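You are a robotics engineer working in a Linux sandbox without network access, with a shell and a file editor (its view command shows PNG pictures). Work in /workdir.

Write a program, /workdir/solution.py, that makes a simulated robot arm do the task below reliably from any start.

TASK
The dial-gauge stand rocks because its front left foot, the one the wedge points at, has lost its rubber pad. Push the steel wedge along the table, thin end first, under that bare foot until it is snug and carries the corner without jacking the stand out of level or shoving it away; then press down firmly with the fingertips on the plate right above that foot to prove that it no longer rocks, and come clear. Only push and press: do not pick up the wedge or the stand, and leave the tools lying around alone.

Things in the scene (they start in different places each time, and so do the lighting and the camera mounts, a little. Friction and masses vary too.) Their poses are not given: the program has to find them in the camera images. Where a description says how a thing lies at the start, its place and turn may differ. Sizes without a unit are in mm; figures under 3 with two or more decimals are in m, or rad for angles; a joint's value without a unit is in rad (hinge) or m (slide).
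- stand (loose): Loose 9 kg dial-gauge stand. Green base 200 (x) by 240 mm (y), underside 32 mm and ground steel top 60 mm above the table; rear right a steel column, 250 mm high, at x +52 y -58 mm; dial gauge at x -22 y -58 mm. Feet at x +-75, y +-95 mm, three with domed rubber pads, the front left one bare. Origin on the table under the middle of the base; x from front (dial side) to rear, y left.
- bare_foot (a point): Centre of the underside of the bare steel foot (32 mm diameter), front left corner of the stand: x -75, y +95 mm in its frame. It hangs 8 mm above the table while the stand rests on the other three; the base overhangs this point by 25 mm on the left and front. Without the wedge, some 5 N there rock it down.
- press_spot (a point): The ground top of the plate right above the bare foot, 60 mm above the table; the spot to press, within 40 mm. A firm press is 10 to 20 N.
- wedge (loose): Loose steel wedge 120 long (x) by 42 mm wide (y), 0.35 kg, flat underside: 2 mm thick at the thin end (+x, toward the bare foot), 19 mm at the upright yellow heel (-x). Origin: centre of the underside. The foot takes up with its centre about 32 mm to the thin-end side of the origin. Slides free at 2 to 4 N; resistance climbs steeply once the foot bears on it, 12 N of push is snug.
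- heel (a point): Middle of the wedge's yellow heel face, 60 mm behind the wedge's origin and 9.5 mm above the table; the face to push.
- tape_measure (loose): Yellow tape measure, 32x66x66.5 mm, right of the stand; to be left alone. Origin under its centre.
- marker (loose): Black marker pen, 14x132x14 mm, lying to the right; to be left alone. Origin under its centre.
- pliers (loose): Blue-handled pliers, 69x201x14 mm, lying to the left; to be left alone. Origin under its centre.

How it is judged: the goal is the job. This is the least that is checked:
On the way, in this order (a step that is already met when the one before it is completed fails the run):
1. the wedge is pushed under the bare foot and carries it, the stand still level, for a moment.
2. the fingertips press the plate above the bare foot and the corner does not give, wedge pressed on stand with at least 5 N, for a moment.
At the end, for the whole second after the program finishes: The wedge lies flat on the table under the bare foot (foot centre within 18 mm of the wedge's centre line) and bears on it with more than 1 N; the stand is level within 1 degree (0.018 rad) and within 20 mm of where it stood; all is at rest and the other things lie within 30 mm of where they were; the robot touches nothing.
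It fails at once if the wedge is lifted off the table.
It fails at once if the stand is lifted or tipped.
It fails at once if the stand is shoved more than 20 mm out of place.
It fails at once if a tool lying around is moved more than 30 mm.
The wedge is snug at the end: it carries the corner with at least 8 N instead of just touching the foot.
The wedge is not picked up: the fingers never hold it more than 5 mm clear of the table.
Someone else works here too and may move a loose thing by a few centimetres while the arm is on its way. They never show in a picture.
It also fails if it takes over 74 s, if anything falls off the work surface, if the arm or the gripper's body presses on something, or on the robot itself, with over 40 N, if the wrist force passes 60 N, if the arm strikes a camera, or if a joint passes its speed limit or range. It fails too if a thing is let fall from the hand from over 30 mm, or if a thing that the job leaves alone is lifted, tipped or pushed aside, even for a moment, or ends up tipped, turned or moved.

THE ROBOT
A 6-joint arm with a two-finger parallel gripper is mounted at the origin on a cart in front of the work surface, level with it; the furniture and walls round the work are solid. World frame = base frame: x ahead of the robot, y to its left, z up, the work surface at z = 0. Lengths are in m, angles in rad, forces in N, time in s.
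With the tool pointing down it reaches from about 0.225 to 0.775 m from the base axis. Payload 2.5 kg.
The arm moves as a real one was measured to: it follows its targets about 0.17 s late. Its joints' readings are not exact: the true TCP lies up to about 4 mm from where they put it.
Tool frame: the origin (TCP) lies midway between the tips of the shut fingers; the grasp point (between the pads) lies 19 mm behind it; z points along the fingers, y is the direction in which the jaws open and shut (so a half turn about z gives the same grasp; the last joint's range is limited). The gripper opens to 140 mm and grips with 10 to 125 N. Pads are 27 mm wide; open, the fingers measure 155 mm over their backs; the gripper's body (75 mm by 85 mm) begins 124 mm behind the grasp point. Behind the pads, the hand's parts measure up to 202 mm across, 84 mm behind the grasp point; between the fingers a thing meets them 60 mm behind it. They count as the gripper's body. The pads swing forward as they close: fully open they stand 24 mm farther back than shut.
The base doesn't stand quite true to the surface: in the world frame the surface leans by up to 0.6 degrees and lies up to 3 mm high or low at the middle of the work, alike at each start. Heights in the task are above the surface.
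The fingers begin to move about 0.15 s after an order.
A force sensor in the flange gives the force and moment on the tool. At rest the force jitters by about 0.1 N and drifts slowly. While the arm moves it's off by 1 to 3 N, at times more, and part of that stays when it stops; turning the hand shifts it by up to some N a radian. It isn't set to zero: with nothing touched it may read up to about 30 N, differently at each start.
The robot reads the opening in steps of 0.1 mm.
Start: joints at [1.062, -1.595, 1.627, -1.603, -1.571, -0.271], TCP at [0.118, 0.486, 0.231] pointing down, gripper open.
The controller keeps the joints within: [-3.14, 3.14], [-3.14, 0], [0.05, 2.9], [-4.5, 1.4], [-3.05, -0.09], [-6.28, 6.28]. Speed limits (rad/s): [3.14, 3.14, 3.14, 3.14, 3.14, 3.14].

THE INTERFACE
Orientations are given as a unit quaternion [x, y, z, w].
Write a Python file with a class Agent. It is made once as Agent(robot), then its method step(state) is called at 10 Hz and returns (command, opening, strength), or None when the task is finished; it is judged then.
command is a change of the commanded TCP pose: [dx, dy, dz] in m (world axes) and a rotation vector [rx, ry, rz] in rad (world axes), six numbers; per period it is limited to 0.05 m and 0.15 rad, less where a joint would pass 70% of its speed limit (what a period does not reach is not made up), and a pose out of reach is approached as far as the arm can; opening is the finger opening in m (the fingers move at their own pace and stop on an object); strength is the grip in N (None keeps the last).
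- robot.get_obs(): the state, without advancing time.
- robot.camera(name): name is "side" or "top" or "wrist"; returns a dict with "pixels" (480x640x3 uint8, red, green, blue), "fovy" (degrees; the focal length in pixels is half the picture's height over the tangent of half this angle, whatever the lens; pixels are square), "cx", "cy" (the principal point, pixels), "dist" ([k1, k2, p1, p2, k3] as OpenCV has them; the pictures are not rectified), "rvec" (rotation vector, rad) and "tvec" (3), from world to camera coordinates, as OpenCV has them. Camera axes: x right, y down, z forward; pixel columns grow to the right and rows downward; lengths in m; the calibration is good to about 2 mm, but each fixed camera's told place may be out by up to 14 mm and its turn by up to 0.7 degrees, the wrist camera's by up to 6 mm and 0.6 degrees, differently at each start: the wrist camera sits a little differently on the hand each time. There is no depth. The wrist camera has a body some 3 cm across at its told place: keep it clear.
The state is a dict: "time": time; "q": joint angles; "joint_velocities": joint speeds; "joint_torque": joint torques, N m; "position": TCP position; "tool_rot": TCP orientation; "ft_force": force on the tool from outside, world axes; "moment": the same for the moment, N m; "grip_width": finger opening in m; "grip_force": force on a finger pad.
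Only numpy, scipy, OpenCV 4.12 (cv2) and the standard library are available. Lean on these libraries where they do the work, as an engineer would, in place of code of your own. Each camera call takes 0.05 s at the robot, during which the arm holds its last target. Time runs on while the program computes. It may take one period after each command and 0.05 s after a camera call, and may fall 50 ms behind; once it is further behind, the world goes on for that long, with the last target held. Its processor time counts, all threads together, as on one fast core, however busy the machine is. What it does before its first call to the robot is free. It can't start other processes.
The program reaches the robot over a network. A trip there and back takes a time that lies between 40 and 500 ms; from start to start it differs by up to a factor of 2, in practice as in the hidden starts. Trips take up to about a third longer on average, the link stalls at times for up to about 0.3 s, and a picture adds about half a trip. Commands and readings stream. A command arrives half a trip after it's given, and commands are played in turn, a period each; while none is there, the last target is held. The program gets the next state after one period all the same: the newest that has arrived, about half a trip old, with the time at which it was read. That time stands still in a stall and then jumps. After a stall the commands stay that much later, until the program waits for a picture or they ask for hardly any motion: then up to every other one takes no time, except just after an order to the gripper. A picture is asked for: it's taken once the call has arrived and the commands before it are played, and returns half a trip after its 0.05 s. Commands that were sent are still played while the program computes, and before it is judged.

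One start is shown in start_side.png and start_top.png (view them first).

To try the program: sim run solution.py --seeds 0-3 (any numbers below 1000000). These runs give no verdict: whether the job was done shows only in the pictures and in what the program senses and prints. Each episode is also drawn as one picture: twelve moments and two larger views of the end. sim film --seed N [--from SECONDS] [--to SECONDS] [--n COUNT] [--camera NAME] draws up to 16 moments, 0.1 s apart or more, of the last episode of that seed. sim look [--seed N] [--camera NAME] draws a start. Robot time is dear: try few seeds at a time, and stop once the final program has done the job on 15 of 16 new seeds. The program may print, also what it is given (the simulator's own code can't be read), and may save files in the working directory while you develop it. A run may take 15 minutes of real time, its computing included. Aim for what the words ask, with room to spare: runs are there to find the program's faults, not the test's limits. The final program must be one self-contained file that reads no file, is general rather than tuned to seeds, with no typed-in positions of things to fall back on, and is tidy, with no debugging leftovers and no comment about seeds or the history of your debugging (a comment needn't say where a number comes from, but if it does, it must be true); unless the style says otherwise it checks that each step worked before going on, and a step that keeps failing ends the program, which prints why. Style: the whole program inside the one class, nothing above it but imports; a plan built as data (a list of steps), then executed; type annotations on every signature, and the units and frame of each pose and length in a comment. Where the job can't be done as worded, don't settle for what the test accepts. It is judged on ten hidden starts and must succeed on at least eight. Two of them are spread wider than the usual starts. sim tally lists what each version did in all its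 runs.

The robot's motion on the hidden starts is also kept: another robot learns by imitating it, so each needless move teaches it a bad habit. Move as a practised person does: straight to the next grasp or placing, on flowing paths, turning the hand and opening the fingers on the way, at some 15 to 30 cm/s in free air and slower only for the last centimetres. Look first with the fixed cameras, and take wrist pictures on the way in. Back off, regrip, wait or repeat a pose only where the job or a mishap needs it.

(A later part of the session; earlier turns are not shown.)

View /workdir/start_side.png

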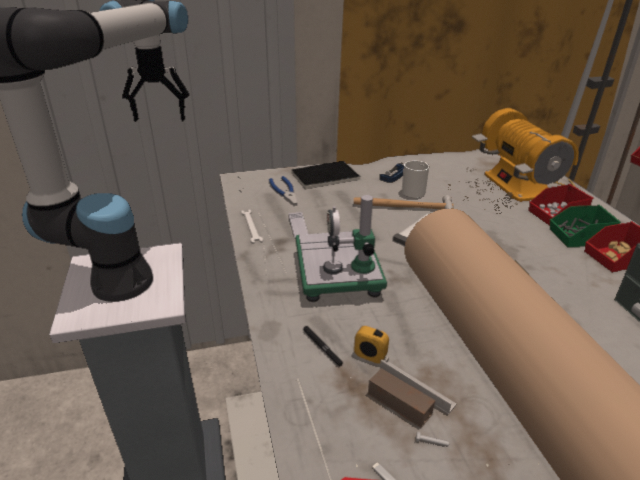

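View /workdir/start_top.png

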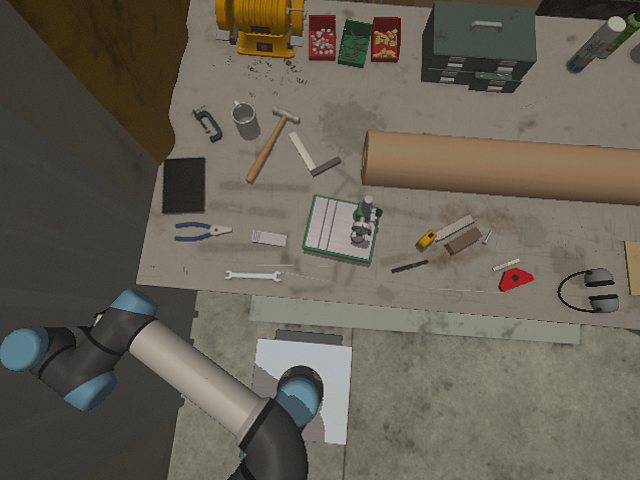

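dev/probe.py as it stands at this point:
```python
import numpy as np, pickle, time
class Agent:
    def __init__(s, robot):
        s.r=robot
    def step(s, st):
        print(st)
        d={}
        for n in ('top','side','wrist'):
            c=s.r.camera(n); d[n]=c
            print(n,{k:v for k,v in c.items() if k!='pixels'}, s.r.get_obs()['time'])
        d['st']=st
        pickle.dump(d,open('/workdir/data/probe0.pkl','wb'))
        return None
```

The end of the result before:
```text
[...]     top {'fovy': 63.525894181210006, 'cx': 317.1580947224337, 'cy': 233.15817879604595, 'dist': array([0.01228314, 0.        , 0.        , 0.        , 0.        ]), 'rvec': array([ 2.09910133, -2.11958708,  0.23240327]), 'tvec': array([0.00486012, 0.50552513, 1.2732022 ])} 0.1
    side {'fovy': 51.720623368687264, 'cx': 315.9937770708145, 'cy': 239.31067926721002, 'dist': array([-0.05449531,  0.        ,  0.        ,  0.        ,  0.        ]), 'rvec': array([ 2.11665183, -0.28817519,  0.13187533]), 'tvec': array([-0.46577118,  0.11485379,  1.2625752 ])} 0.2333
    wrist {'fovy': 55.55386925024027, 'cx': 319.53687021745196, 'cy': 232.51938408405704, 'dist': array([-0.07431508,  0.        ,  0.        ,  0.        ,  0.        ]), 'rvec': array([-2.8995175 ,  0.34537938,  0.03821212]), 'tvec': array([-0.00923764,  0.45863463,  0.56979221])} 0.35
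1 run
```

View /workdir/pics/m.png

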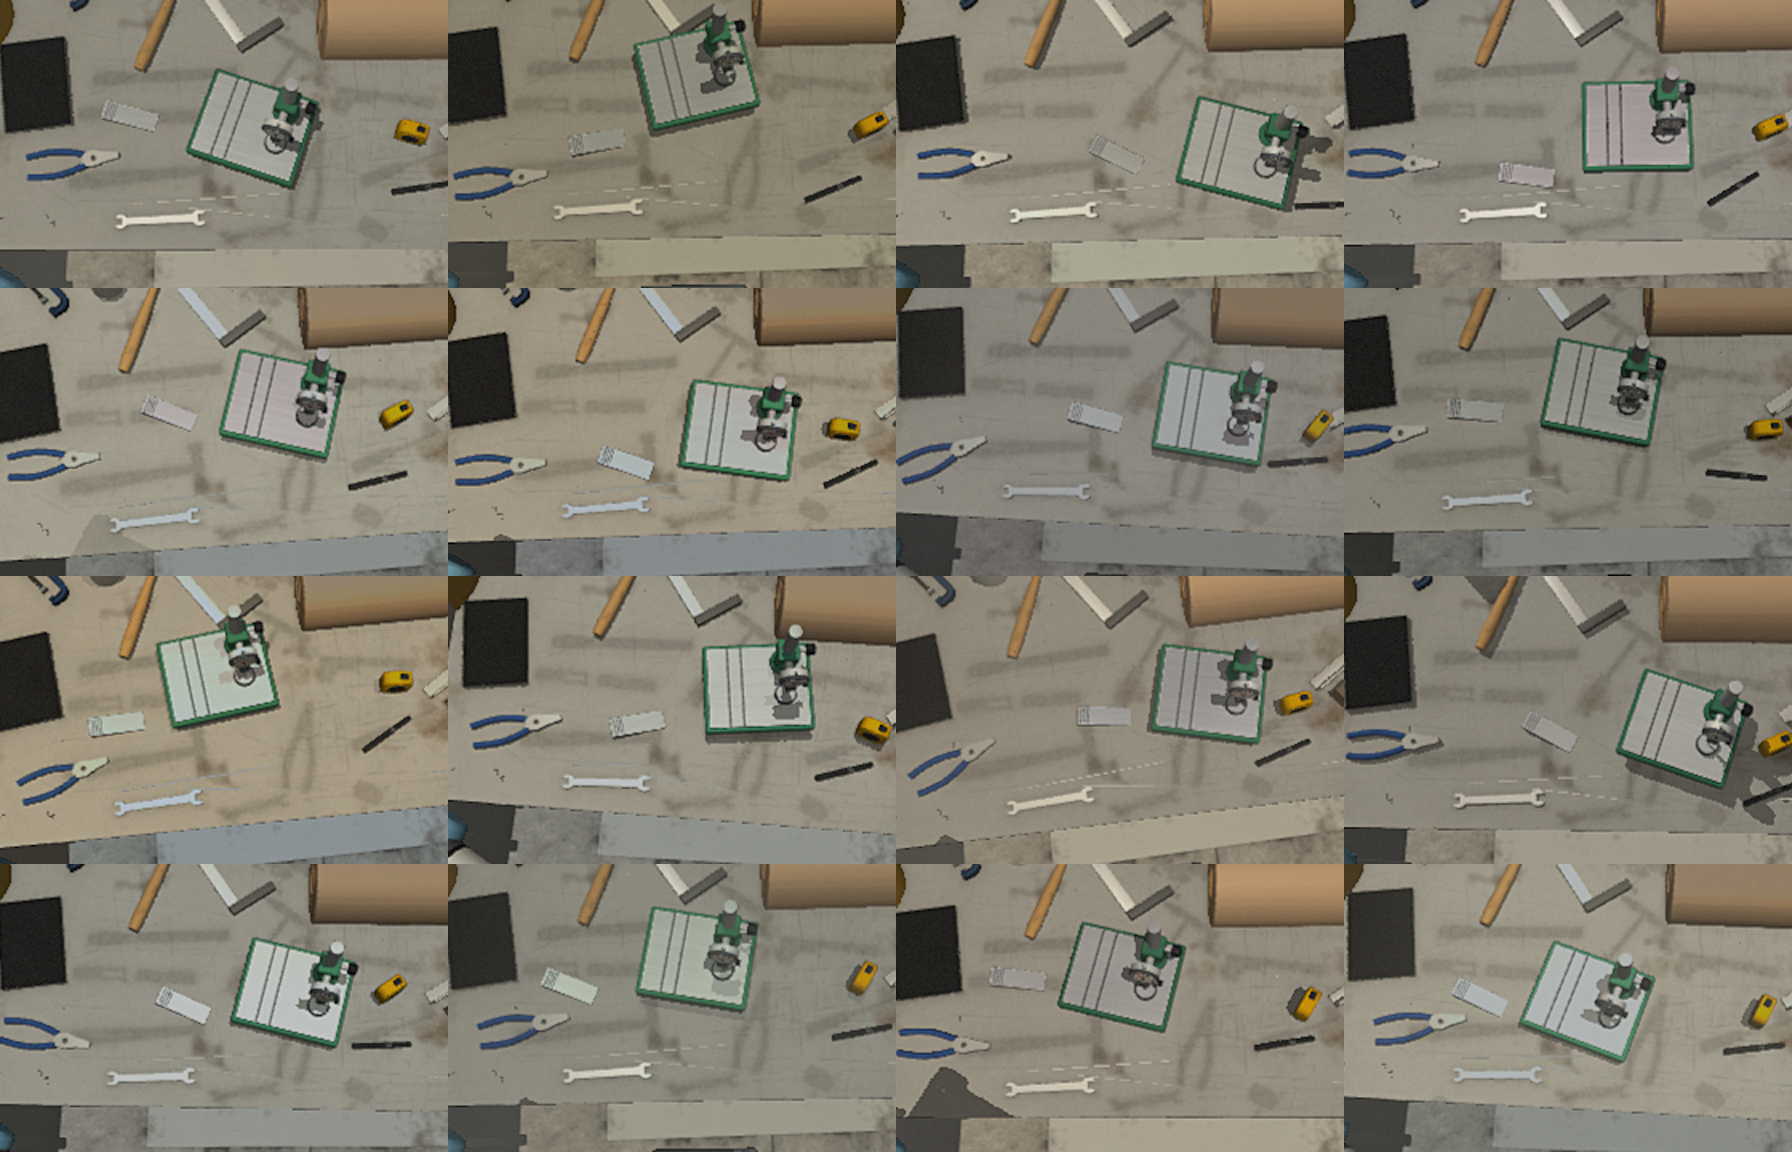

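```bash
cd /workdir; cat > dev/geo.py <<'E'
import pickle, numpy as np, cv2
from scipy.spatial.transform import Rotation as R
np.set_printoptions(precision=4,suppress=True)
d=pickle.load(open('data/probe0.pkl','rb'))
for n in ('top','side','wrist'):
    c=d[n]; Rm=R.from_rotvec(c['rvec']).as_matrix(); C=-Rm.T@c['tvec']; print(n,C,Rm)
st=d['st']; T=R.from_quat(st['tool_rot']).as_matrix(); print(T)
print('cam in tool',T.T@(C-st['position']), T.T@Rm.T)
c=d['top']; Rm=R.from_rotvec(c['rvec']).as_matrix(); C=-Rm.T@c['tvec']
f=240/np.tan(np.radians(c['fovy']/2))
def bp(u,v,z):
    r=Rm.T@np.array([(u-c['cx'])/f,(v-c['cy'])/f,1]); return C+r*(z-C[2])/r[2]
for nm,(u,v,z) in dict(wedge=(241,212,.01),fl=(278,233,.06),fr=(343,255,.06),rl=(295,184,.06),pl=(234,238,.0),wr=(260,276,0),tab=(260,296,0),ham=(247,181,0),blk=(203,200,0)).items(): print(nm,bp(u,v,z))
cv2.imwrite('pics/m.png',cv2.resize(c['pixels'][160:290,200:380,::-1],None,fx=6,fy=6,interpolation=cv2.INTER_CUBIC))
E
python3 dev/geo.py
```

View /workdir/pics/m.png

```text
top [0.2216 0.0066 1.3518] [[-0.01   -0.9999  0.0029]
 [-0.9768  0.0092 -0.2139]
 [ 0.2138 -0.005  -0.9769]]
side [ 0.206  -1.0964  0.7614] [[ 0.9663 -0.2569 -0.0196]
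 [-0.1531 -0.5113 -0.8457]
 [ 0.2072  0.8201 -0.5333]]
wrist [0.1435 0.5551 0.4543] [[ 0.972  -0.2349  0.0003]
 [-0.2291 -0.948   0.221 ]
 [-0.0516 -0.2149 -0.9753]]
[[ 0.2356  0.9719  0.    ]
 [ 0.9719 -0.2356  0.    ]
 [ 0.      0.     -1.    ]]
cam in tool [ 0.0732  0.0087 -0.2231] [[ 0.0007 -0.9753 -0.221 ]
 [ 1.      0.0006  0.0004]
 [-0.0003 -0.221   0.9753]]
wedge [0.5955 0.2719 0.01  ]
fl [0.5062 0.1335 0.06  ]
fr [ 0.4282 -0.0864  0.06  ]
rl [0.6817 0.0759 0.06  ]
pl [0.5027 0.2957 0.    ]
wr [0.3666 0.2003 0.    ]
tab [0.2977 0.1989 0.    ]
ham [0.7162 0.2556 0.    ]
blk [0.6448 0.4134 0.    ]
```

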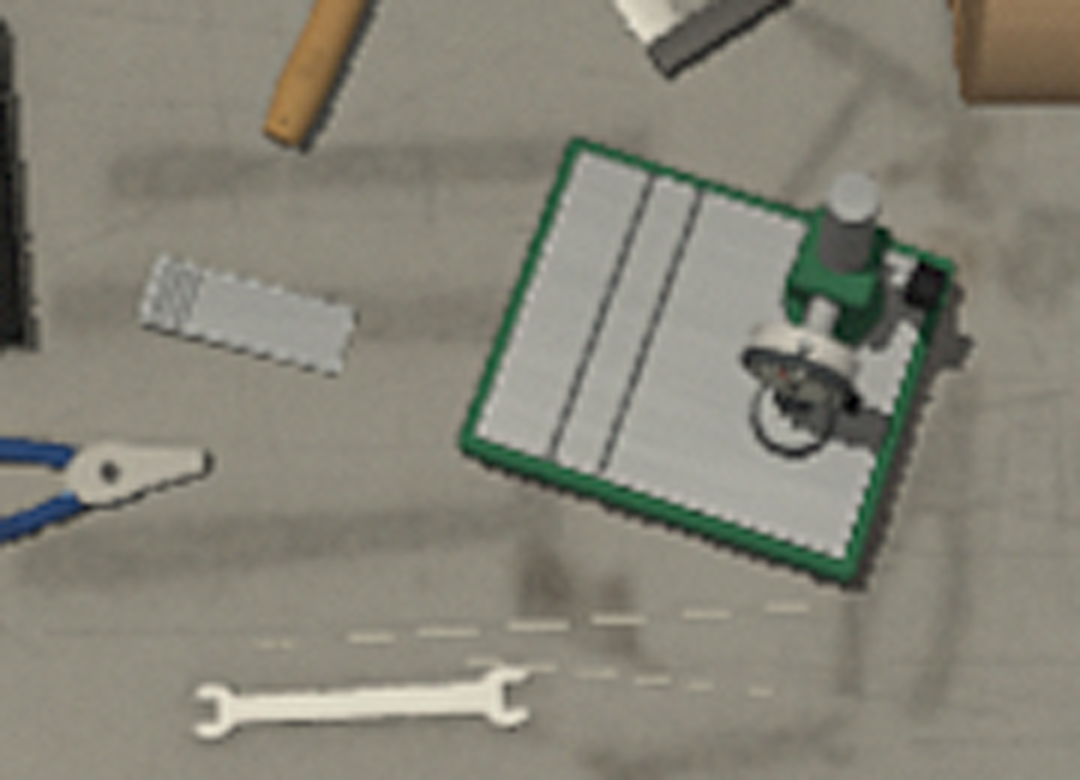

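```bash
cd /workdir; cat > dev/probe.py <<'E'
import numpy as np, pickle, time
from scipy.spatial.transform import Rotation as R
def down(yaw): return R.from_euler('z',yaw)*R.from_euler('x',np.pi)
class Agent:
    def __init__(s, robot):
        s.r=robot; s.g=None; s.pics=[]; s.log=[]; s.op=0.14
    def go(s,p,yaw,n):
        p=np.array(p); p0=s.p.copy(); y0=s.yaw
        for i in range(1,n+1):
            u=i/n; u=u*u*(3-2*u)
            pn=p0+(p-p0)*u; yn=y0+(yaw-y0)*u
            c=np.r_[pn-s.p,0,0,yn-s.yaw]; s.p=pn; s.yaw=yn
            yield c
    def shot(s,names=('wrist',)):
        for n in names:
            c=s.r.camera(n); c['name']=n; c['st']=s.r.get_obs(); c['cmd']=(s.p.copy(),s.yaw); s.pics.append(c)
    def hold(s,n):
        for i in range(n): yield np.zeros(6)
    def run(s):
        s.shot(('top','side','wrist'))
        s.op=0.0
        a=-0.26
        yield from s.go([0.6,0.33,0.23],a,25); s.shot(); yield from s.hold(3); s.shot(('wrist','top','side'))
        yield from s.go([0.615,0.36,0.05],a,12); s.shot(); yield from s.hold(3); s.shot(('wrist','top','side'))
        s.op=0.016
        yield from s.go([0.615,0.36,0.05],a-np.pi/2,18); yield from s.hold(3); s.shot(('wrist','top','side'))
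        pickle.dump((s.pics,s.log),open('/workdir/data/probe1.pkl','wb'))
    def step(s, st):
        s.st=st
        if s.g is None:
            s.p=st['position'].copy(); m=R.from_quat(st['tool_rot']).as_matrix(); s.yaw=np.arctan2(m[1,0],m[0,0]); s.g=s.run()
        s.log.append((st,s.p.copy(),s.yaw))
        c=next(s.g,None)
        return None if c is None else (c,s.op,60)
E
sim run dev/probe.py --seeds 0
cat > dev/v.py <<'E'
import pickle, numpy as np, cv2
pics,log=pickle.load(open('data/probe1.pkl','rb'))
for c in pics: print(c['name'],c['st']['time'],c['st']['position'],c['cmd'])
ims=[c['pixels'][:,:,::-1] for c in pics]
cv2.imwrite('pics/m.png',np.vstack([np.hstack([ims[i] for i in r]) for r in ((3,4,5),(7,8,9),(11,12,13))]))
E
python3 dev/v.py
```

View /workdir/pics/m.png

```text
seed 0: ran (9.46 s)
  peaks (forces smoothed over 0.04 s; joint_speed as a share of its limit): {'wrist_N': 0.78, 'joint_speed': 0.41}
seed 0 drawn, picture: /workdir/pics/film_2_0.png
1 run
top 0.1 [0.11777831 0.48593901 0.23119886] (array([0.11777831, 0.48593901, 0.23119886]), np.float64(1.3330079999990299))
side 0.2333 [0.11777831 0.48593901 0.23119886] (array([0.11777831, 0.48593901, 0.23119886]), np.float64(1.3330079999990299))
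wrist 0.35 [0.11777831 0.48593901 0.23119886] (array([0.11777831, 0.48593901, 0.23119886]), np.float64(1.3330079999990299))
wrist 2.9833 [0.59645927 0.33111996 0.22993157] (array([0.6 , 0.33, 0.23]), np.float64(-0.26))
wrist 3.4167 [0.59997971 0.33000634 0.23000048] (array([0.6 , 0.33, 0.23]), np.float64(-0.26))
top 3.5417 [0.59999658 0.33000321 0.22999868] (array([0.6 , 0.33, 0.23]), np.float64(-0.26))
side 3.65 [0.59999628 0.33000312 0.23000337] (array([0.6 , 0.33, 0.23]), np.float64(-0.26))
wrist 4.9833 [0.614482   0.35908349 0.05515476] (array([0.615, 0.36 , 0.05 ]), np.float64(-0.26))
wrist 5.4167 [0.61499106 0.35999807 0.05002854] (array([0.615, 0.36 , 0.05 ]), np.float64(-0.26))
top 5.55 [0.61499586 0.35999977 0.05000199] (array([0.615, 0.36 , 0.05 ]), np.float64(-0.26))
side 5.6667 [0.61499975 0.36000115 0.05000319] (array([0.615, 0.36 , 0.05 ]), np.float64(-0.26))
wrist 7.9 [0.61499848 0.3600007  0.04999479] (array([0.615, 0.36 , 0.05 ]), np.float64(-1.8307963267948966))
top 8.0083 [0.61499459 0.35999932 0.04999359] (array([0.615, 0.36 , 0.05 ]), np.float64(-1.8307963267948966))
side 8.125 [0.61499459 0.35999932 0.04999359] (array([0.615, 0.36 , 0.05 ]), np.float64(-1.8307963267948966))
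```

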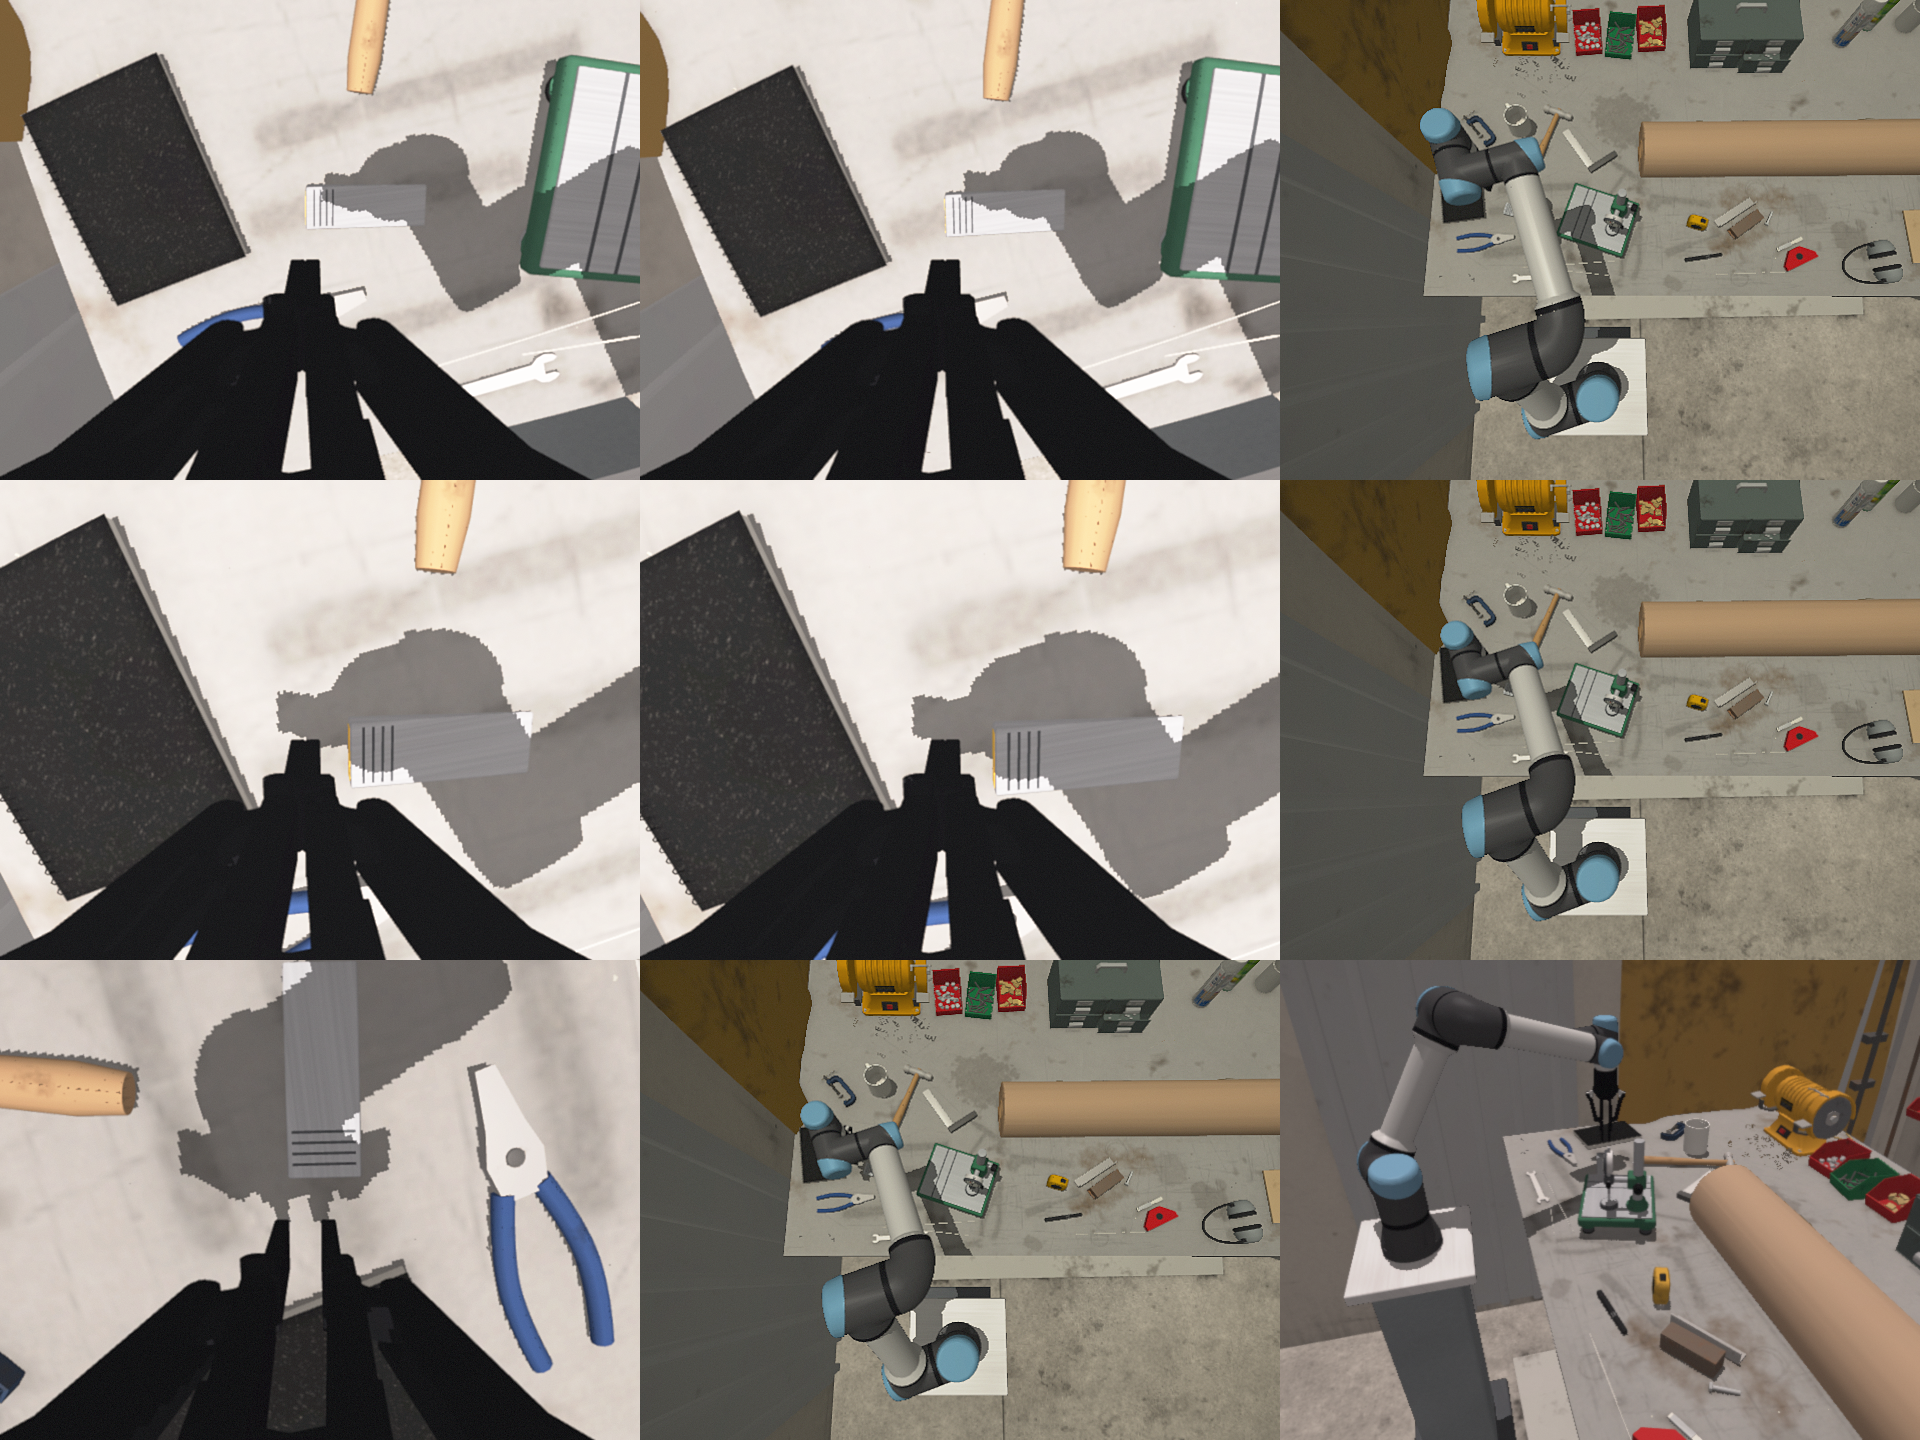

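```bash
cd /workdir; cat > dev/lib.py <<'E'
import pickle, numpy as np, cv2
from scipy.spatial.transform import Rotation as R
np.set_printoptions(precision=4,suppress=True,linewidth=160)
def K(c):
    f=240/np.tan(np.radians(c['fovy']/2)); return np.array([[f,0,c['cx']],[0,f,c['cy']],[0,0,1]])
def proj(c,P):
    P=np.asarray(P,float); return cv2.projectPoints(P.reshape(-1,3),c['rvec'],c['tvec'],K(c),c['dist'])[0].reshape(P.shape[:-1]+(2,))
def bp(c,uv,z):
    n=cv2.undistortPoints(np.array(uv,float).reshape(-1,1,2),K(c),c['dist']).reshape(-1,2)
    Rm=R.from_rotvec(c['rvec']).as_matrix(); C=-Rm.T@c['tvec']; r=np.c_[n,np.ones(len(n))]@Rm
    return C+r*((z-C[2])/r[:,2])[:,None]
def rect(c,pose,xs,ys,zf):
    X,Y=np.meshgrid(xs,ys); co,si=np.cos(pose[2]),np.sin(pose[2])
    P=np.stack([pose[0]+co*X-si*Y,pose[1]+si*X+co*Y,zf(X)+0*X],-1)
    return cv2.remap(c['pixels'],proj(c,P).astype(np.float32),None,cv2.INTER_CUBIC)[:,:,::-1].copy()
E
cat > dev/v.py <<'E'
from lib import *
pics,log=pickle.load(open('data/probe1.pkl','rb'))
st=pics[4]['st']
for i in (2,3,4,7,8,11):
    c=pics[i]; Rm=R.from_rotvec(c['rvec']).as_matrix(); C=-Rm.T@c['tvec']; T=R.from_quat(c['st']['tool_rot']).as_matrix()
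    print(i,T.T@(C-c['st']['position']), 'tip px',proj(c,c['st']['position']+np.array([[.0135,0,0],[0,0,0]])@T.T).ravel())
c=pics[8]
h=bp(c,[[994-640,730-480],[996-640,794-480]],.019); t=bp(c,[[1183-640,716-480],[1179-640,776-480]],.002)
print(h,t,np.linalg.norm(h[0]-h[1]),np.linalg.norm(h.mean(0)[:2]-t.mean(0)[:2]))
d=t.mean(0)-h.mean(0); pose=np.r_[(h.mean(0)+t.mean(0))[:2]/2,np.arctan2(d[1],d[0])]; print(pose)
xs=np.arange(-80,80,.2)/1e3; ys=np.arange(-30,30,.2)/1e3
zf=lambda x:.0105-x*17/120
out=[rect(pics[i],pose,xs,ys,zf) for i in (3,4,7,8,11)]
o=np.vstack(out)
for x in range(0,800,50): o[::8,x]=(0,0,255)
s=cv2.resize(pics[4]['pixels'][40:300,500:640,::-1],None,fx=5.77,fy=1500/260,interpolation=cv2.INTER_CUBIC)
cv2.imwrite('pics/m.png',np.hstack([o,s]))
for k in (1,3,4):
    g=out[k][100:200].mean((0,2)); 
    print([round(xs[i]*1e3,1) for i in range(120,300) if g[i]==g[i-10:i+11].min()])
E
python3 dev/v.py
```

View /workdir/pics/m.png

```text
2 [ 0.0732  0.0087 -0.2231] tip px [302.1551 250.1365 302.3674 275.5416]
3 [ 0.0693  0.0074 -0.2231] tip px [303.1523 242.3704 303.011  267.9806]
4 [ 0.0732  0.0087 -0.2231] tip px [302.1509 250.0842 302.3606 275.4922]
7 [ 0.073   0.0097 -0.2288] tip px [300.5734 246.9303 300.8006 271.7965]
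8 [ 0.0732  0.0087 -0.2232] tip px [302.1253 250.1098 302.3381 275.5115]
11 [ 0.0732  0.0086 -0.2231] tip px [302.1875 250.1348 302.3713 275.5393]
[[0.6127 0.3309 0.019 ]
 [0.5739 0.3392 0.019 ]] [[0.5862 0.2144 0.002 ]
 [0.5474 0.2227 0.002 ]] 0.039658987074292516 0.11942183704999056
[ 0.5801  0.2768 -1.7945]
[np.float64(-53.8), np.float64(-47.8), np.float64(-41.8), np.float64(-35.8), np.float64(-27.6)]
[np.float64(-51.8), np.float64(-45.8), np.float64(-39.6), np.float64(-33.8), np.float64(-25.2)]
[np.float64(-51.0), np.float64(-45.0), np.float64(-39.0), np.float64(-32.0), np.float64(-27.2)]
```

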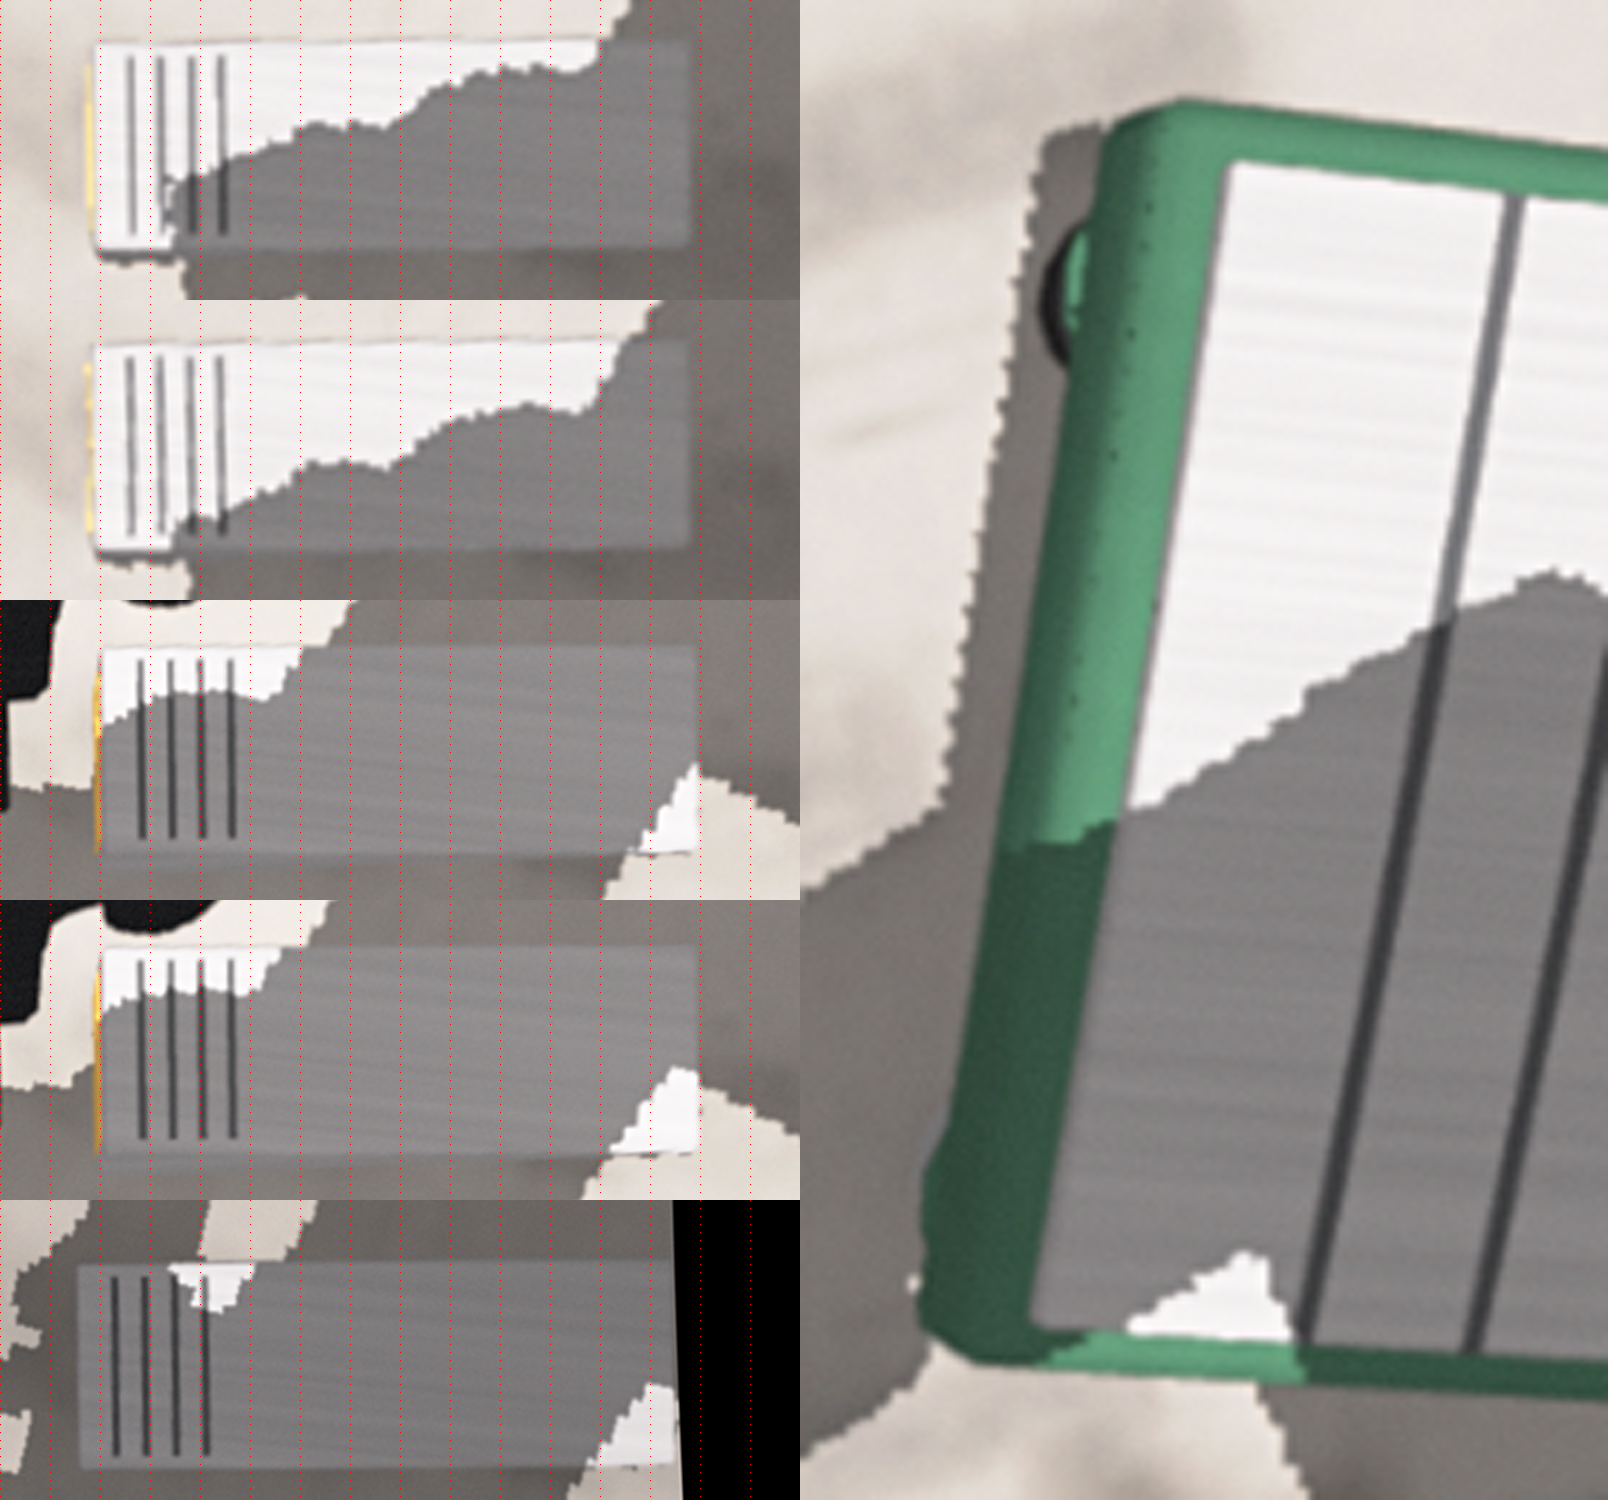

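```bash
cd /workdir; mkdir -p data/top; cat > dev/grab.py <<'E'
import numpy as np, pickle
class Agent:
    def __init__(s, robot): s.r=robot
    def step(s, st):
        d={n:s.r.camera(n) for n in ('top',)}
        n='%08d'%(d['top']['cx']*1e5); print('FILE',n,s.r.get_obs()['time'])
        pickle.dump(d,open(f'/workdir/data/top/{n}.pkl','wb'))
E
time sim run dev/grab.py --seeds 0-39 > data/grab.txt; grep -E "^seed .*ran|FILE" data/grab.txt | paste - - | awk '{gsub(":","",$2); print $2,$7,$8; system("mv data/top/"$7".pkl data/top/s"$2".pkl")}' | column -c 160
```

```text

real	1m14.602s
user	0m0.055s
sys	0m0.010s
bash: column: command not found
```

```bash
cd /workdir; head -12 data/grab.txt; ls data/top; grep FILE data/grab.txt | awk '{printf "%s ",$3}'
```

```text
seed 0: ran (1.42 s)
  peaks (forces smoothed over 0.04 s; joint_speed as a share of its limit): {'wrist_N': 0.02, 'joint_speed': 0.0}
  printed:
    FILE 31715809 0.1
seed 1: ran (1.42 s)
  peaks (forces smoothed over 0.04 s; joint_speed as a share of its limit): {'wrist_N': 0.02, 'joint_speed': 0.0}
  printed:
    FILE 31715809 0.1
seed 2: ran (1.53 s)
  peaks (forces smoothed over 0.04 s; joint_speed as a share of its limit): {'wrist_N': 0.02, 'joint_speed': 0.0}
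  printed:
    FILE 31715809 0.2
31715809.pkl
0.1 0.1 0.2 0.1 0.0917 0.1 0.1083 0.1 0.1333 0.1083 0.125 0.1083 0.1083 0.1083 0.1083 0.0917 0.1083 0.1083 0.1 0.2417 0.1083 0.1 0.1 0.1083 0.1333 0.125 0.0917 0.1083 0.1167 0.125 0.0667 0.1 0.1 0.1083 0.1083 0.125 0.1 0.125 0.1 0.1
```

```bash
cd /workdir; rm data/top/*; sed -i "s/n='%08d'%(d\['top'\]\['cx'\]\*1e5)/n='%09d'%(d['top']['tvec'][2]*1e8)/" dev/grab.py; sim run dev/grab.py --seeds 0-23 > data/grab.txt;  grep -E "^seed .*ran|FILE" data/grab.txt | paste - - | awk '{gsub(":","",$2); system("mv data/top/"$7".pkl data/top/s"$2".pkl")}'; ls data/top
cat > dev/v.py <<'E'
from lib import *
xs=np.arange(.85,.3,-.002); ys=np.arange(.5,-.3,-.002)
Y,X=np.meshgrid(ys,xs); P=np.stack([X,Y,0*X+.01],-1)
o=[]
for s in range(24):
    c=pickle.load(open(f'data/top/s{s}.pkl','rb'))['top']
    o.append(cv2.remap(c['pixels'],proj(c,P).astype(np.float32),None,cv2.INTER_CUBIC)[:,:,::-1])
cv2.imwrite('pics/m.png',np.vstack([np.hstack(o[i*4:i*4+4]) for i in range(6)]))
E
python3 dev/v.py
```

View /workdir/pics/m.png

```text
s0.pkl
s1.pkl
s10.pkl
s11.pkl
s12.pkl
s13.pkl
s14.pkl
s15.pkl
s16.pkl
s17.pkl
s18.pkl
s19.pkl
s2.pkl
s20.pkl
s21.pkl
s22.pkl
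s23.pkl
s3.pkl
s4.pkl
s5.pkl
s6.pkl
s7.pkl
s8.pkl
s9.pkl
```

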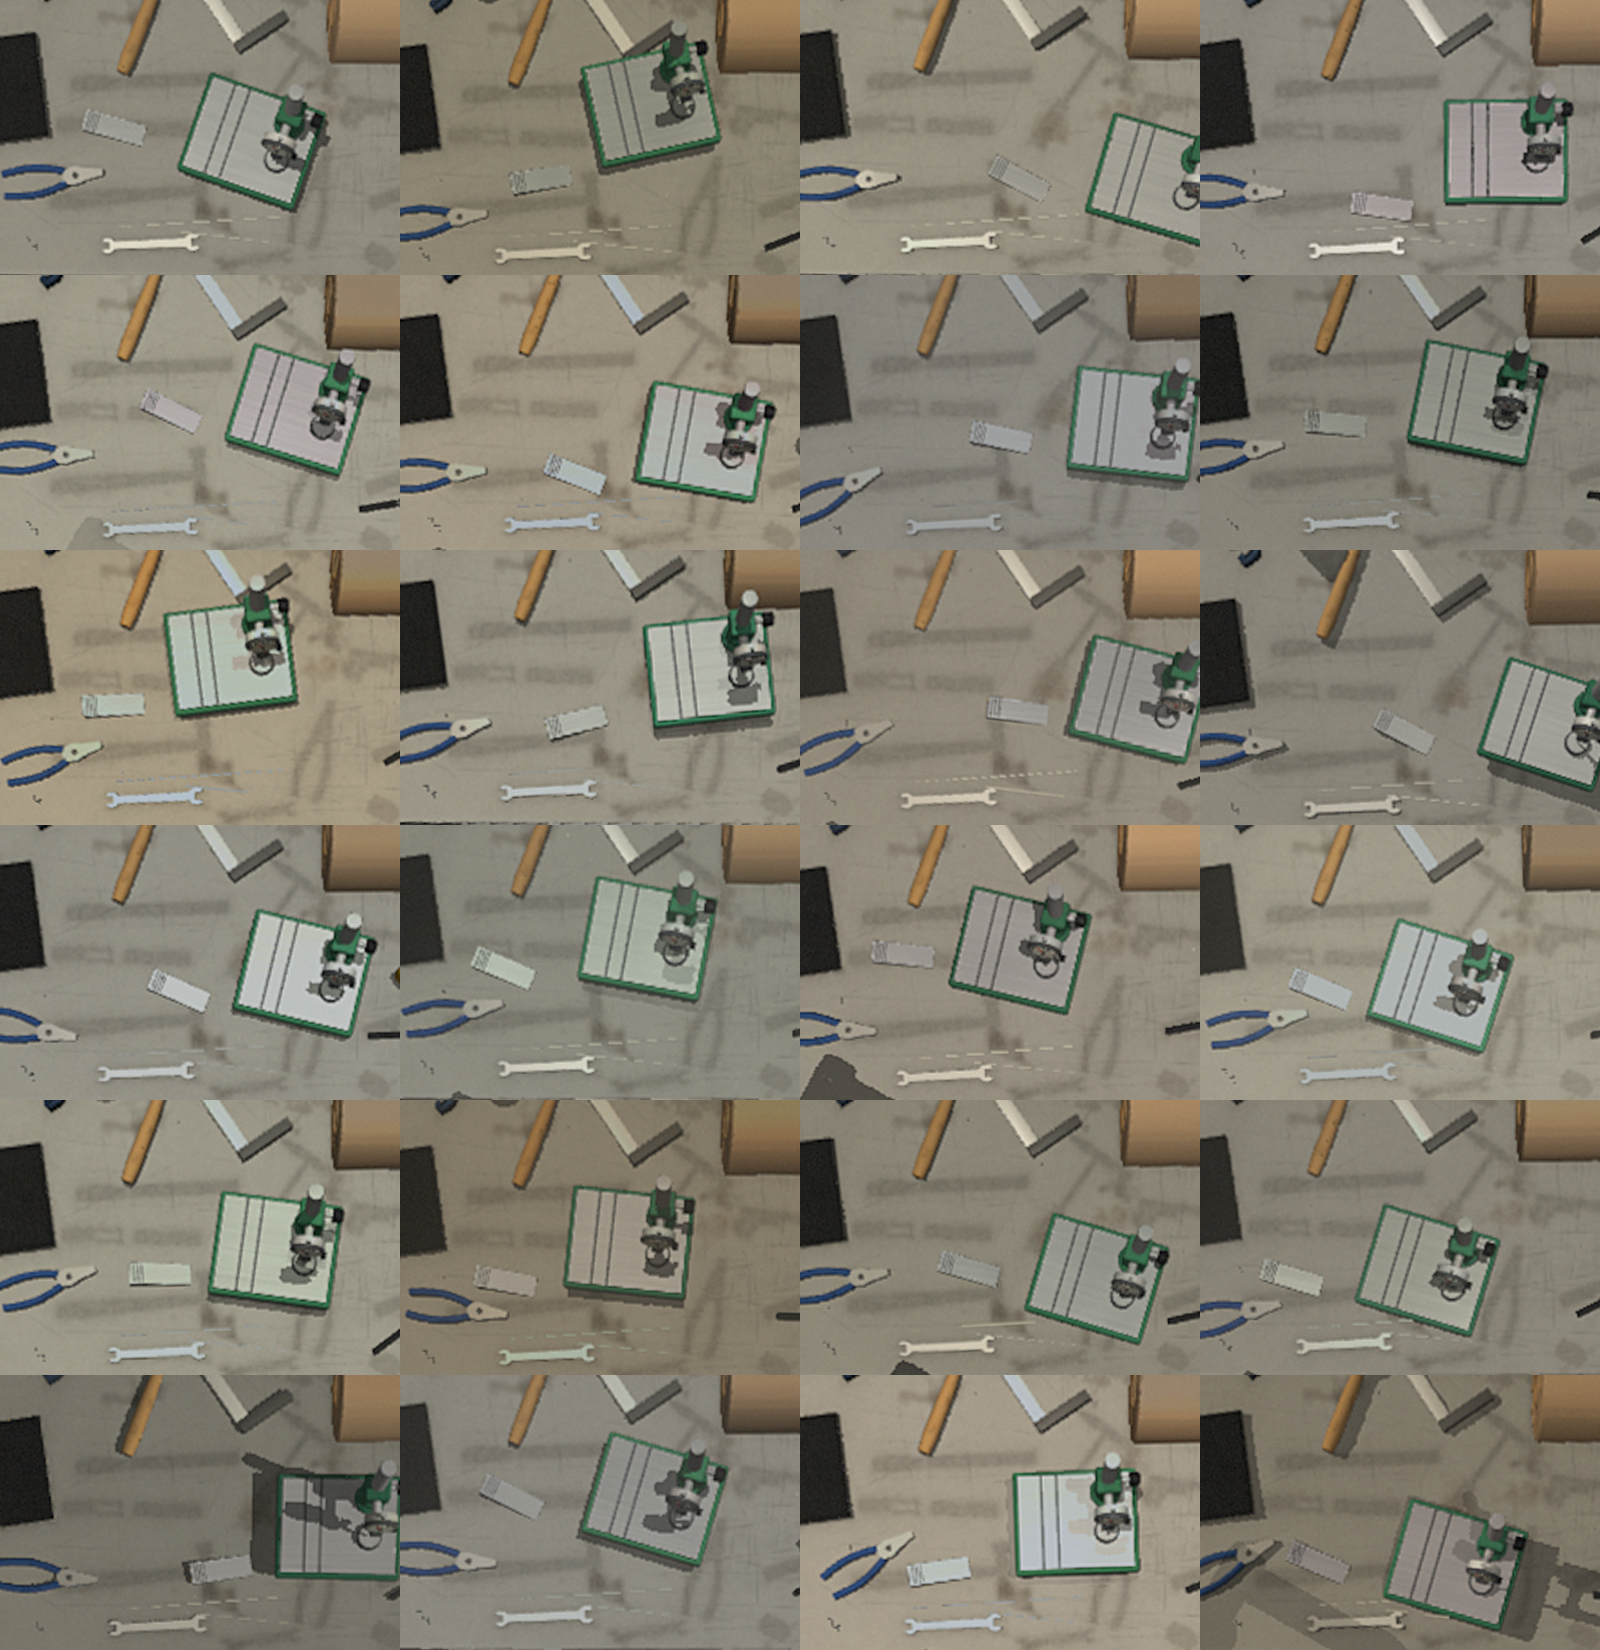

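```bash
cd /workdir; cat > dev/per.py <<'E'
from lib import *
from scipy.optimize import minimize
from scipy.ndimage import map_coordinates
import time
def turn(a): return np.array([[np.cos(a),-np.sin(a)],[np.sin(a),np.cos(a)]])
def plan_view(c,feat,centre,half,cell,z):
    n=int(half/cell); t=np.arange(-n,n+1)*cell
    Rm=cv2.Rodrigues(c['rvec'])[0]
    H=Rm@np.array([[cell,0,centre[0]-n*cell],[0,cell,centre[1]-n*cell],[0,0,z]])+np.outer(c['tvec'],[0,0,1])
    mx,my=cv2.initUndistortRectifyMap(K(c),c['dist'],np.linalg.inv(H),np.eye(3),(2*n+1,2*n+1),cv2.CV_32FC1)
    return cv2.remap(feat,mx,my,cv2.INTER_LINEAR), np.array(centre[:2])-n*cell
def match(view,org,cell,pts,w,yaws):
    r=int(np.linalg.norm(pts,axis=1).max()/cell)+2; best=(-9,None)
    soft=cv2.GaussianBlur(view,(0,0),.8)
    for a in yaws:
        T=np.zeros((2*r+1,2*r+1),np.float32); ij=np.rint(pts@turn(a).T/cell).astype(int)+r
        np.add.at(T,(ij[:,1],ij[:,0]),w)
        _,v,_,l=cv2.minMaxLoc(cv2.matchTemplate(soft,T,cv2.TM_CCORR))
        if v>best[0]: best=(v,np.r_[org+(np.array(l)+r)*cell,a])
    def cost(p):
        q=(pts@turn(p[2]).T+p[:2]-org)/cell
        return -w@map_coordinates(soft,q.T[::-1],order=1)
    o=minimize(cost,best[1],method='Nelder-Mead',options=dict(initial_simplex=best[1]+np.vstack([np.zeros(3),np.diag([cell,cell,.02])]),xatol=2e-4,fatol=1e-3))
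    return o.x,-o.fun
def green(c):
    r,g,b=cv2.split(c['pixels'].astype(np.float32))
    return np.clip(np.minimum(g-r,g-(r+b)/2)/(g+10)/.25,0,1)
def stand_model(hx=.092,hy=.112,d=.003):
    P=[];W=[]
    for s in (-1,1):
        for sg in (-1,1):
            t=np.arange(-.108,.109,.003); P.append(np.c_[0*t+s*(hx+sg*d),t]); W.append(0*t+sg)
            t=np.arange(-.087,.088,.003); P.append(np.c_[t,0*t+s*(hy+sg*d)]); W.append(0*t+sg)
    W=np.concatenate(W); return np.vstack(P),W/W[W>0].sum()
def dark(c):
    g=np.log(cv2.cvtColor(c['pixels'],cv2.COLOR_RGB2GRAY).astype(np.float32)+10)
    return np.clip(cv2.morphologyEx(g,cv2.MORPH_BLACKHAT,np.ones((5,5)))/.4,0,1)
def wedge_model():
    X,Y=np.meshgrid(np.arange(-4,5)*.003,np.arange(-20.5,21)*.001)
    on=(np.arange(9)%2==1)[None]&(abs(Y)<.018)
    w=np.where(on,1/on.sum(),-1/(~on).sum())
    return np.c_[X.ravel(),Y.ravel()],w.ravel()
if __name__=='__main__':
    for s in range(24):
        c=pickle.load(open(f'data/top/s{s}.pkl','rb'))['top']; t=time.process_time()
        v,o=plan_view(c,green(c),(.55,0),.5,.004,.06)
        p,sc=match(v,o,.004,*stand_model(),np.radians(np.arange(-60,61,3))); t=time.process_time()-t
        v,o=plan_view(c,green(c),p,.18,.001,.06); v=cv2.GaussianBlur(v,(0,0),1)
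        def cost(q):
            pts,w=stand_model(q[3],q[4],.002); u=(pts@turn(q[2]).T+q[:2]-o)/.001
            return -w@map_coordinates(v,u.T[::-1],order=1)
        x0=np.r_[p,.092,.112]
        q=minimize(cost,x0,method='Nelder-Mead',options=dict(initial_simplex=x0+np.vstack([np.zeros(5),np.eye(5)*.002]))).x
        print(s,p,round(sc,2),round(t,3),q)
    pics,log=pickle.load(open('data/probe1.pkl','rb'))
    for i in (0,3,4,5,9):
        c=pics[i]; t=time.process_time()
        v,o=plan_view(c,green(c),(.56,0),.24,.002,.06)
        p,sc=match(v,o,.002,*stand_model(),-.3+np.radians(np.arange(-16,17,2))); print(c['name'],p,sc,p[:2]+turn(p[2])@[-.075,.095],time.process_time()-t)
    for i in (3,4,7,8,11):
        c=pics[i]; t=time.process_time()
        v,o=plan_view(c,dark(c),(.58,.3),.16,.001,.0166)
        p,sc=match(v,o,.001,*wedge_model(),-1.8+np.radians(np.arange(-40,41,4))); print(c['name'],p,sc,p[:2]+turn(p[2])@[.043,0],time.process_time()-t)
    c=pics[4]; print(bp(c,[[500+(1228-800)/5.77,40+160/5.77],[500+(1028-800)/5.77,40+1322/5.77]],.06))
E
OMP_NUM_THREADS=1 python3 dev/per.py
```

```text
0 [ 0.557  -0.0025 -0.3392] 0.35 0.091 [ 0.5576 -0.0021 -0.3386  0.0906  0.1107]
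1 [ 0.628  -0.0012  0.2236] 0.26 0.076 [ 0.6285 -0.0011  0.2187  0.0896  0.1094]
2 [ 0.4837 -0.2094 -0.2868] 0.36 0.074 [ 0.4841 -0.2096 -0.2892  0.0911  0.1108]
3 [ 0.539  -0.107   0.0002] 0.37 0.077 [ 0.5386 -0.1075  0.0035  0.0907  0.1113]
4 [ 0.5705 -0.0906 -0.3011] 0.17 0.076 [ 0.5708 -0.0902 -0.3033  0.0892  0.1089]
5 [ 0.5074 -0.1038 -0.1794] 0.22 0.077 [ 0.5079 -0.1038 -0.1807  0.0895  0.1094]
6 [ 0.5423 -0.1609 -0.1101] 0.33 0.074 [ 0.5426 -0.1609 -0.1118  0.0909  0.1107]
7 [ 0.5839 -0.0509 -0.1984] 0.31 0.071 [ 0.5846 -0.0508 -0.2006  0.0907  0.1102]
8 [0.6215 0.0387 0.125 ] 0.27 0.069 [0.6221 0.0387 0.1218 0.0906 0.1106]
9 [ 0.5982 -0.1138  0.1166] 0.31 0.071 [ 0.5986 -0.114   0.1114  0.0902  0.1105]
10 [ 0.5415 -0.1736 -0.2552] 0.26 0.073 [ 0.5419 -0.1736 -0.256   0.09    0.1098]
11 [ 0.4923 -0.1944 -0.318 ] 0.3 0.072 [ 0.4927 -0.1944 -0.3204  0.0904  0.1101]
12 [ 0.5429 -0.104  -0.239 ] 0.28 0.071 [ 0.5433 -0.104  -0.242   0.0901  0.1099]
13 [ 0.6106  0.0052 -0.1876] 0.32 0.048 [ 0.6113  0.0055 -0.187   0.0912  0.1109]
14 [ 0.588   0.0588 -0.2351] 0.32 0.047 [ 0.5884  0.059  -0.2385  0.0908  0.1105]
15 [ 0.519   0.0187 -0.3096] 0.28 0.054 [ 0.5193  0.0188 -0.3084  0.0901  0.1102]
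16 [ 0.5394 -0.0488 -0.1338] 0.27 0.052 [ 0.5397 -0.0485 -0.1322  0.0901  0.1101]
17 [ 0.5548  0.0412 -0.1012] 0.25 0.051 [ 0.555   0.0415 -0.106   0.0903  0.1102]
18 [ 0.3008 -0.0317 -0.294 ] 0.15 0.052 [ 0.2998 -0.0315 -0.2932  0.0933  0.1133]
19 [ 0.5003  0.044  -0.2958] 0.24 0.063 [ 0.5005  0.0441 -0.299   0.0898  0.1096]
20 [ 0.5366 -0.1699 -0.0255] 0.38 0.055 [ 0.5371 -0.1702 -0.0245  0.0911  0.1114]
21 [ 0.5901 -0.0093 -0.2901] 0.41 0.069 [ 0.5906 -0.0093 -0.2896  0.0913  0.1114]
22 [ 0.5454 -0.0496  0.0409] 0.34 0.061 [ 0.546  -0.0494  0.0416  0.0909  0.1109]
23 [ 0.463  -0.0102 -0.2832] 0.32 0.071 [ 0.4633 -0.0101 -0.2817  0.0903  0.1103]
top [ 0.5574 -0.0024 -0.3399] 0.5864523716824779 [0.5184 0.1121] 0.09695445899999999
wrist [ 0.5467  0.0045 -0.3233] 0.2723161627534203 [0.5057 0.1184] 0.10329806200000036
wrist [ 0.5468  0.0045 -0.3234] 0.2726139394385283 [0.5059 0.1184] 0.09833183199999951
top [ 0.5573 -0.0024 -0.3397] 0.5778229888158173 [0.5182 0.1121] 0.0880004320000003
top [ 0.5574 -0.0024 -0.3398] 0.5845357548008023 [0.5184 0.1121] 0.10080906899999942
wrist [ 0.5885  0.3207 -1.8094] 0.49407333782356644 [0.5783 0.279 ] 0.0784539500000001
wrist [ 0.5888  0.3208 -1.8101] 0.5229236397784777 [0.5786 0.2791] 0.07231993899999978
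wrist [ 0.5895  0.3186 -1.8041] 0.550429880573279 [0.5795 0.2767] 0.07973424500000004
wrist [ 0.5896  0.3185 -1.8064] 0.5551268162452576 [0.5796 0.2767] 0.07765268599999953
wrist [ 0.594  0.323 -1.804] 0.5573185032798756 [0.584  0.2811] 0.0649566290000001
[[0.6652 0.0808 0.06  ]
 [0.4972 0.139  0.06  ]]
```

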